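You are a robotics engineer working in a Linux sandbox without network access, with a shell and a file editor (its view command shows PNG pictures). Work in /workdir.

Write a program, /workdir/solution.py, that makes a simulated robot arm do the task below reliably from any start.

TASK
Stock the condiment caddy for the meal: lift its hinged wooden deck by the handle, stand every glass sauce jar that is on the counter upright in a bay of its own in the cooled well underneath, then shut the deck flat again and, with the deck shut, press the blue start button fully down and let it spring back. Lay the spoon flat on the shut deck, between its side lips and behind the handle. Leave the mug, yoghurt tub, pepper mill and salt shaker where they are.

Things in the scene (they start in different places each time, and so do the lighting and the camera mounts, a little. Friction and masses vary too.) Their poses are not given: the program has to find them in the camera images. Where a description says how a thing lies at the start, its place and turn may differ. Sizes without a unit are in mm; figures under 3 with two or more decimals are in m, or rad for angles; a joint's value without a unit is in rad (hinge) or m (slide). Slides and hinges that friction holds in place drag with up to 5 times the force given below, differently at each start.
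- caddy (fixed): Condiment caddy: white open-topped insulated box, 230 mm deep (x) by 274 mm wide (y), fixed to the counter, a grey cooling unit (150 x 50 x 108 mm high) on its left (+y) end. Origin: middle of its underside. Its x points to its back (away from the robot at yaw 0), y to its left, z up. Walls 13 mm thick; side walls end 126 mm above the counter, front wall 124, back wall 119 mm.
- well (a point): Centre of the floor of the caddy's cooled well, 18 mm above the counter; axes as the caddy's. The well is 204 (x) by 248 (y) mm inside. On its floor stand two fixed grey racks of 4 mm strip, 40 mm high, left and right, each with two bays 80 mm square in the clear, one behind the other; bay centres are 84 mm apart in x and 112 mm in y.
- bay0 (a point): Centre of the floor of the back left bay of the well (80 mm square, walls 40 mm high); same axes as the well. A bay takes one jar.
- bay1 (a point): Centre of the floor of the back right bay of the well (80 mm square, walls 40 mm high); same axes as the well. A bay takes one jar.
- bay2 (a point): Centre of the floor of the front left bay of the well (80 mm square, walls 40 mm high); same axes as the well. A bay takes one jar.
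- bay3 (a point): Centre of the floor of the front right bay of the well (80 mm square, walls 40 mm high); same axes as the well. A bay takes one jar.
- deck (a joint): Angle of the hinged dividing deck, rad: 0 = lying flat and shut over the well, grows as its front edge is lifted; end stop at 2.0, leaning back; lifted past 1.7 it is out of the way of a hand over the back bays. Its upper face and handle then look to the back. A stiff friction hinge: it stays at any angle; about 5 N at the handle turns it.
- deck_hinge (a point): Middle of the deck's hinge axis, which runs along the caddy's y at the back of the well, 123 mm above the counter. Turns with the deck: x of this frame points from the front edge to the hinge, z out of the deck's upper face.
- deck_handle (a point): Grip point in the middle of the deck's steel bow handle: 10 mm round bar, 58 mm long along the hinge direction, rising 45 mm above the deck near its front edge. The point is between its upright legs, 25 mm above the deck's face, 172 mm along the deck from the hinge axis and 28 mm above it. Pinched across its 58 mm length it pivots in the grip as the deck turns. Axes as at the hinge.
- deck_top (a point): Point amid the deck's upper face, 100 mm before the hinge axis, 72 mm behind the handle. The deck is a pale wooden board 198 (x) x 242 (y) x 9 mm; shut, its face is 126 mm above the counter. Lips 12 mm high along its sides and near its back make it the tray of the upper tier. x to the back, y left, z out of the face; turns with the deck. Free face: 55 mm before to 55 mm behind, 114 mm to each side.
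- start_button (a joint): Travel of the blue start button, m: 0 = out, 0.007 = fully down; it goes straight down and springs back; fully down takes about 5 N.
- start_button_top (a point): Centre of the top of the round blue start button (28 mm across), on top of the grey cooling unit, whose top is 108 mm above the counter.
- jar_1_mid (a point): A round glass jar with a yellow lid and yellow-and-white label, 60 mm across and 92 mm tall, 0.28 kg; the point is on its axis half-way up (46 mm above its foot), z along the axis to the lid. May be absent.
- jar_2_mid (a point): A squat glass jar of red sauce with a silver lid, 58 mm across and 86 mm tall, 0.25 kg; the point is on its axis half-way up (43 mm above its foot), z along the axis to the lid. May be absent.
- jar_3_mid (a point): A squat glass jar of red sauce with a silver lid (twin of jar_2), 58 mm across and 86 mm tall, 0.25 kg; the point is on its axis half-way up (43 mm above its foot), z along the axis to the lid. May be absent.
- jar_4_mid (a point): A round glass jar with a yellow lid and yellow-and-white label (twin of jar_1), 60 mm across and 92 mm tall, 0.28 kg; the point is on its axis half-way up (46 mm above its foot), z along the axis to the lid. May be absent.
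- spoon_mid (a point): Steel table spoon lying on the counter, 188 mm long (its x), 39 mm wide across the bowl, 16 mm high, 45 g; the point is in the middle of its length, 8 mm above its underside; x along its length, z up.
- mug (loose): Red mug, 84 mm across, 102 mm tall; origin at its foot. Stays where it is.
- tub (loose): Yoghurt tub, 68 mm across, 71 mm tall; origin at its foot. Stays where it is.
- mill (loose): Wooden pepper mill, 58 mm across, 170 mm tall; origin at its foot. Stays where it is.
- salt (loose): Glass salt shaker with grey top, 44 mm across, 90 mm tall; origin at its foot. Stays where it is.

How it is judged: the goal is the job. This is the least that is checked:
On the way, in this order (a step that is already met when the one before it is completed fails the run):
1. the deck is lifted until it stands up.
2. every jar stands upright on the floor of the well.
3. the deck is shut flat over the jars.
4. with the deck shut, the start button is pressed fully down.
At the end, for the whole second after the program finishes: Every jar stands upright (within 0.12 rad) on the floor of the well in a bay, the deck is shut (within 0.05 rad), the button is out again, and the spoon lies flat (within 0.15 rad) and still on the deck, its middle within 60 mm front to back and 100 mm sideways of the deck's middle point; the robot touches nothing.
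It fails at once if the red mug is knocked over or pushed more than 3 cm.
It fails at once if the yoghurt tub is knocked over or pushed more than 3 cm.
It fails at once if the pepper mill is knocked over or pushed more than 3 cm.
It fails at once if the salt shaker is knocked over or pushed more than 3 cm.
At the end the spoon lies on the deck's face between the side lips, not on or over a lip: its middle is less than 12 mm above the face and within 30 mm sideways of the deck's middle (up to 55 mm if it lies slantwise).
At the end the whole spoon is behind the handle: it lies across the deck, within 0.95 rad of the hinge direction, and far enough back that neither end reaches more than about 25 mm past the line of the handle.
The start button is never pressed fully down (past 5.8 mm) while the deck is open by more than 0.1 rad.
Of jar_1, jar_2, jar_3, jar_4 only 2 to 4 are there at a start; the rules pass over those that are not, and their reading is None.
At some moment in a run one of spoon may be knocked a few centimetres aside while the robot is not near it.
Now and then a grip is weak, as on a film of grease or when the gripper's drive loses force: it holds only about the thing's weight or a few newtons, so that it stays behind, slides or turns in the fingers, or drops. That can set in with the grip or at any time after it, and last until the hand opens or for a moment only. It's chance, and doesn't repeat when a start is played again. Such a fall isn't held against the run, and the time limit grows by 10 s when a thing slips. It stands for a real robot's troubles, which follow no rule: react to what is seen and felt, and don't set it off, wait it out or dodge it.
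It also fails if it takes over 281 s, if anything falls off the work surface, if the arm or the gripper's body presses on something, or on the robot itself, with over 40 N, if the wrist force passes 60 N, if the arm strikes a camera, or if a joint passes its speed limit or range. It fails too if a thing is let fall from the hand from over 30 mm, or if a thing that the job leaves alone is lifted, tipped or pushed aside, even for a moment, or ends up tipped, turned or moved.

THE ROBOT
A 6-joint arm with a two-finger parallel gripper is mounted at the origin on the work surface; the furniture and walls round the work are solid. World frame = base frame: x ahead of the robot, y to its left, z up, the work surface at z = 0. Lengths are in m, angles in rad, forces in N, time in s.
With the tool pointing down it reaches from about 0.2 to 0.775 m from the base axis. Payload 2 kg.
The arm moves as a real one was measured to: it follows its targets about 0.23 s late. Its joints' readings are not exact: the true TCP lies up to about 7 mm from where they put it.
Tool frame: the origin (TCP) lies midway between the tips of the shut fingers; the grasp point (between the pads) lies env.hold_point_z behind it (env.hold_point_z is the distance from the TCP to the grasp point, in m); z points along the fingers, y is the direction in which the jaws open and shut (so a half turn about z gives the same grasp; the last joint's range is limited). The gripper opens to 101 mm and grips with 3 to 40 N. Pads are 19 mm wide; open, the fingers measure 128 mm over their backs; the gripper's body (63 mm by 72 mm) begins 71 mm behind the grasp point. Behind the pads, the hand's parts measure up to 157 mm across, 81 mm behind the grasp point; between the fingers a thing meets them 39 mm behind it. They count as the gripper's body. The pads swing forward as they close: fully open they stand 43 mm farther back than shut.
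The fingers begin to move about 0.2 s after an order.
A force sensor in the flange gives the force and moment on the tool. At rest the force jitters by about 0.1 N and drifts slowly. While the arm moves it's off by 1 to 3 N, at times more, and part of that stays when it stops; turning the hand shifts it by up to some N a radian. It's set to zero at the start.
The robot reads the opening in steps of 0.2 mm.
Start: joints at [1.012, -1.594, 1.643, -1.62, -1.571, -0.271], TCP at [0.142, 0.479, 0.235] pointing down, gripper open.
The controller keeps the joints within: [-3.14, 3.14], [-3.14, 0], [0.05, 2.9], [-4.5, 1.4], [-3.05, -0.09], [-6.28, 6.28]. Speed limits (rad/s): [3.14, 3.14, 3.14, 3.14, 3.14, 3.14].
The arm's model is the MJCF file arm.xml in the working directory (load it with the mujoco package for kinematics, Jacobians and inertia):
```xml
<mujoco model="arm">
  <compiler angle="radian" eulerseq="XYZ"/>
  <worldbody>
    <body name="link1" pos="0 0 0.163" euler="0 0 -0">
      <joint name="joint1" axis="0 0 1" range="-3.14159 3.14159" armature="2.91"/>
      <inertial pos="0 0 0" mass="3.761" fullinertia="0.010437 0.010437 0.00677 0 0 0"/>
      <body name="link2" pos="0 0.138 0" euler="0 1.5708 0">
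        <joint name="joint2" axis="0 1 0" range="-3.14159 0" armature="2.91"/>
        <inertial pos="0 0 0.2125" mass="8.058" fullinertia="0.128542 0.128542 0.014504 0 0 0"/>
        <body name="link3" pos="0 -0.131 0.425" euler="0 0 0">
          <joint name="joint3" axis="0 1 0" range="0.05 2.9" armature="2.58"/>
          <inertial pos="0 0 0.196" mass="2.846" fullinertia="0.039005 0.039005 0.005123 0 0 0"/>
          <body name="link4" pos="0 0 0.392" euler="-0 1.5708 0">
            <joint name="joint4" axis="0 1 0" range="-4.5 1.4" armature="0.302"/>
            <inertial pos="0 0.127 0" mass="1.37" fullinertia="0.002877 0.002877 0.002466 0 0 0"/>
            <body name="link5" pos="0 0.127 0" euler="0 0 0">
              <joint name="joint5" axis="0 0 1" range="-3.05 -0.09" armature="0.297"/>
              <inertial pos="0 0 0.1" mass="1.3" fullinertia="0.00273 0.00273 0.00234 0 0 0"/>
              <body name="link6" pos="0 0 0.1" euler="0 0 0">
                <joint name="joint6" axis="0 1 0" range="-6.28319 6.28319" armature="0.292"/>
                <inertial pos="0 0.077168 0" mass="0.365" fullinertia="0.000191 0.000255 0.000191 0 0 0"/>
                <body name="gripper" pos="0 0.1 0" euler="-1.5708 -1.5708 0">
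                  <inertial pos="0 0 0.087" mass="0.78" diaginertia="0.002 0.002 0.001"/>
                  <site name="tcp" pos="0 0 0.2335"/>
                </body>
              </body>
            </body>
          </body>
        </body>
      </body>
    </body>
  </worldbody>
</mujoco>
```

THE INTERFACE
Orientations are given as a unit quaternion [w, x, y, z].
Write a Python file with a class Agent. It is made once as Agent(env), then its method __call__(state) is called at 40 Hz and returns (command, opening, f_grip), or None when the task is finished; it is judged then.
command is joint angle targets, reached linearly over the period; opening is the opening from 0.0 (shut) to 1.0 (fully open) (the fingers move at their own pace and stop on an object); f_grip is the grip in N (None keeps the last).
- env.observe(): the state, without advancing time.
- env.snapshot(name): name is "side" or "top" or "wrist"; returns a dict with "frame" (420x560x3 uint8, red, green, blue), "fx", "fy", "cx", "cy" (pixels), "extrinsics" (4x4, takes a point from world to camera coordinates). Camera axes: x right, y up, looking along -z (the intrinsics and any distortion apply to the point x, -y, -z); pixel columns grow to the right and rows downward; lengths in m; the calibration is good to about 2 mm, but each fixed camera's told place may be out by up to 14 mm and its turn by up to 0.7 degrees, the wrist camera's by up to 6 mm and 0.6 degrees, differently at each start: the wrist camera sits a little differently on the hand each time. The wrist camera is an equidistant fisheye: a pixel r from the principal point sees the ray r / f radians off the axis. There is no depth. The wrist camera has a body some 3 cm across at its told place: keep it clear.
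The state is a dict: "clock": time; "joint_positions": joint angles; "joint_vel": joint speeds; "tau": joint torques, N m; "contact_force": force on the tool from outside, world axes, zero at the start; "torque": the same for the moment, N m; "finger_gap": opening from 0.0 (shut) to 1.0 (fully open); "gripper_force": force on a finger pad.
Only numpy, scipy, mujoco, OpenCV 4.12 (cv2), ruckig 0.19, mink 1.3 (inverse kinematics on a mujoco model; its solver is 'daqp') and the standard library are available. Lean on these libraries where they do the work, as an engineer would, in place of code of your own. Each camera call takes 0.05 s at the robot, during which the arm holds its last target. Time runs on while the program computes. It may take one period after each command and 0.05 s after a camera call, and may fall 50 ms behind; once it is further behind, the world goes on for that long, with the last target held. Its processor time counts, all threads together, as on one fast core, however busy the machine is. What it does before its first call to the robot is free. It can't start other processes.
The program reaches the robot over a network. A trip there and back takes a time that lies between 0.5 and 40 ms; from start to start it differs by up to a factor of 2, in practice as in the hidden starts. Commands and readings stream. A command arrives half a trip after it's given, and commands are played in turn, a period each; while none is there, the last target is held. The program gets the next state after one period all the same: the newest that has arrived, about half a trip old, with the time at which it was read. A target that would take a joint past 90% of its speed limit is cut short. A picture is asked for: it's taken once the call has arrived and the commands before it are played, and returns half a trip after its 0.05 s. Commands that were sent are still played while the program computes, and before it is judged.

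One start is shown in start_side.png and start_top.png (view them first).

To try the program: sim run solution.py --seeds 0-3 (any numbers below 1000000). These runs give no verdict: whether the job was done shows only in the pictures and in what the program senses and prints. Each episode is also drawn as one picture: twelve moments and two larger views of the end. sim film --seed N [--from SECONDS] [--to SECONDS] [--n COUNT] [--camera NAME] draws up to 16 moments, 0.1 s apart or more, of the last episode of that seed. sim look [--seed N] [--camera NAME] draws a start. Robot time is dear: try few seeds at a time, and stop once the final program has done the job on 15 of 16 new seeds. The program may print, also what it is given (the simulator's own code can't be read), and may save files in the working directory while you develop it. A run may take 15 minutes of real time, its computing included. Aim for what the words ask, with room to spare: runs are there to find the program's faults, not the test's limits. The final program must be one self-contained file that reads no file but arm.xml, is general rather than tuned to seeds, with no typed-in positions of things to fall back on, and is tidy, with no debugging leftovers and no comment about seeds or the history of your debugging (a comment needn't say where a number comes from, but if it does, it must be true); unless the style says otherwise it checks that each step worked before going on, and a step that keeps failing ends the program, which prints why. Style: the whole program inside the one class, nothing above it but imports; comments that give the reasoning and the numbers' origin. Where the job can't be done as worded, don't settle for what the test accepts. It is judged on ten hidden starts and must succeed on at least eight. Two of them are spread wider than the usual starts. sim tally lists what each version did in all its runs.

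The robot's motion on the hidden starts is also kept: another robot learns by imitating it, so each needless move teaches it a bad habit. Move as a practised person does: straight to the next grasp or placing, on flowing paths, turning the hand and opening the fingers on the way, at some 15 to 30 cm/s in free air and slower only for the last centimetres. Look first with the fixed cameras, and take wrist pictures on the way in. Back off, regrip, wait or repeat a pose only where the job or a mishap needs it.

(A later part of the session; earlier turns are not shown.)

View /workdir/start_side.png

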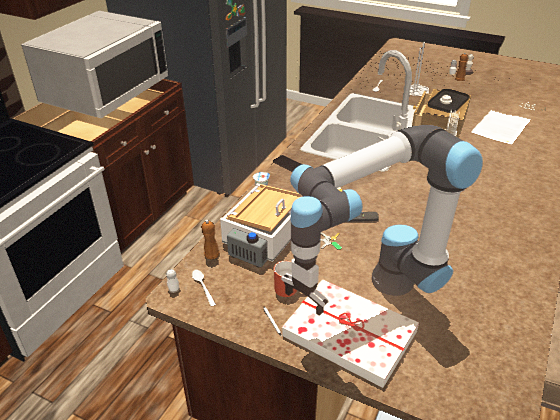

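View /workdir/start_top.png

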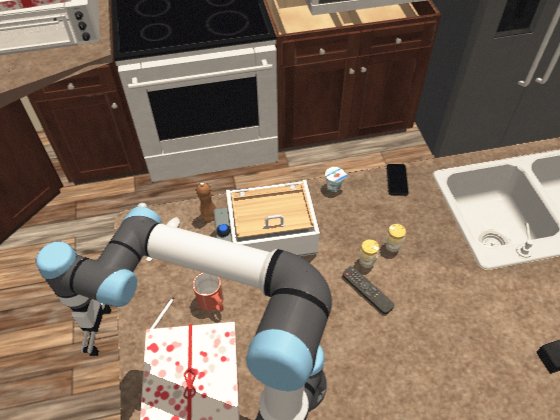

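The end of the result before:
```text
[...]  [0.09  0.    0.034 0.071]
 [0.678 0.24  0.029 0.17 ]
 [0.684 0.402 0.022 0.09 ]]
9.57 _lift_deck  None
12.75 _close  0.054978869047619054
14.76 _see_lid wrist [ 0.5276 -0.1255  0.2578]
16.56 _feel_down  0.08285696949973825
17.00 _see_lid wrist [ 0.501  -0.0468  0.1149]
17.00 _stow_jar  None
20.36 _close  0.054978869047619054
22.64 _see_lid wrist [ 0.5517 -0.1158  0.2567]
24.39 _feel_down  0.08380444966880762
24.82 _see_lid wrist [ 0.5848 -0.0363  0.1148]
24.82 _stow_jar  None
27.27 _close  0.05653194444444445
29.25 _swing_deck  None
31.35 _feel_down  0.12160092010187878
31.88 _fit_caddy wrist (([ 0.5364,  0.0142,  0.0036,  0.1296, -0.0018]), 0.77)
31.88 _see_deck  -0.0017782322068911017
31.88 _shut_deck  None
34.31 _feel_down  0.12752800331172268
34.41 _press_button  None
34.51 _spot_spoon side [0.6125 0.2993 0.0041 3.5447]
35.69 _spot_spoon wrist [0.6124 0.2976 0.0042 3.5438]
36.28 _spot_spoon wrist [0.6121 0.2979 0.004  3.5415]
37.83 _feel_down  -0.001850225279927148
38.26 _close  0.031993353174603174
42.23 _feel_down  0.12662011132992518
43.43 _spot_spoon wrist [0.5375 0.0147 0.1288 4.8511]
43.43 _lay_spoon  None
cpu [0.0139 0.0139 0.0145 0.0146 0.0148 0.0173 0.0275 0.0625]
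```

View /workdir/pics/film_5_1.png

View /workdir/p.png

View /workdir/m.png

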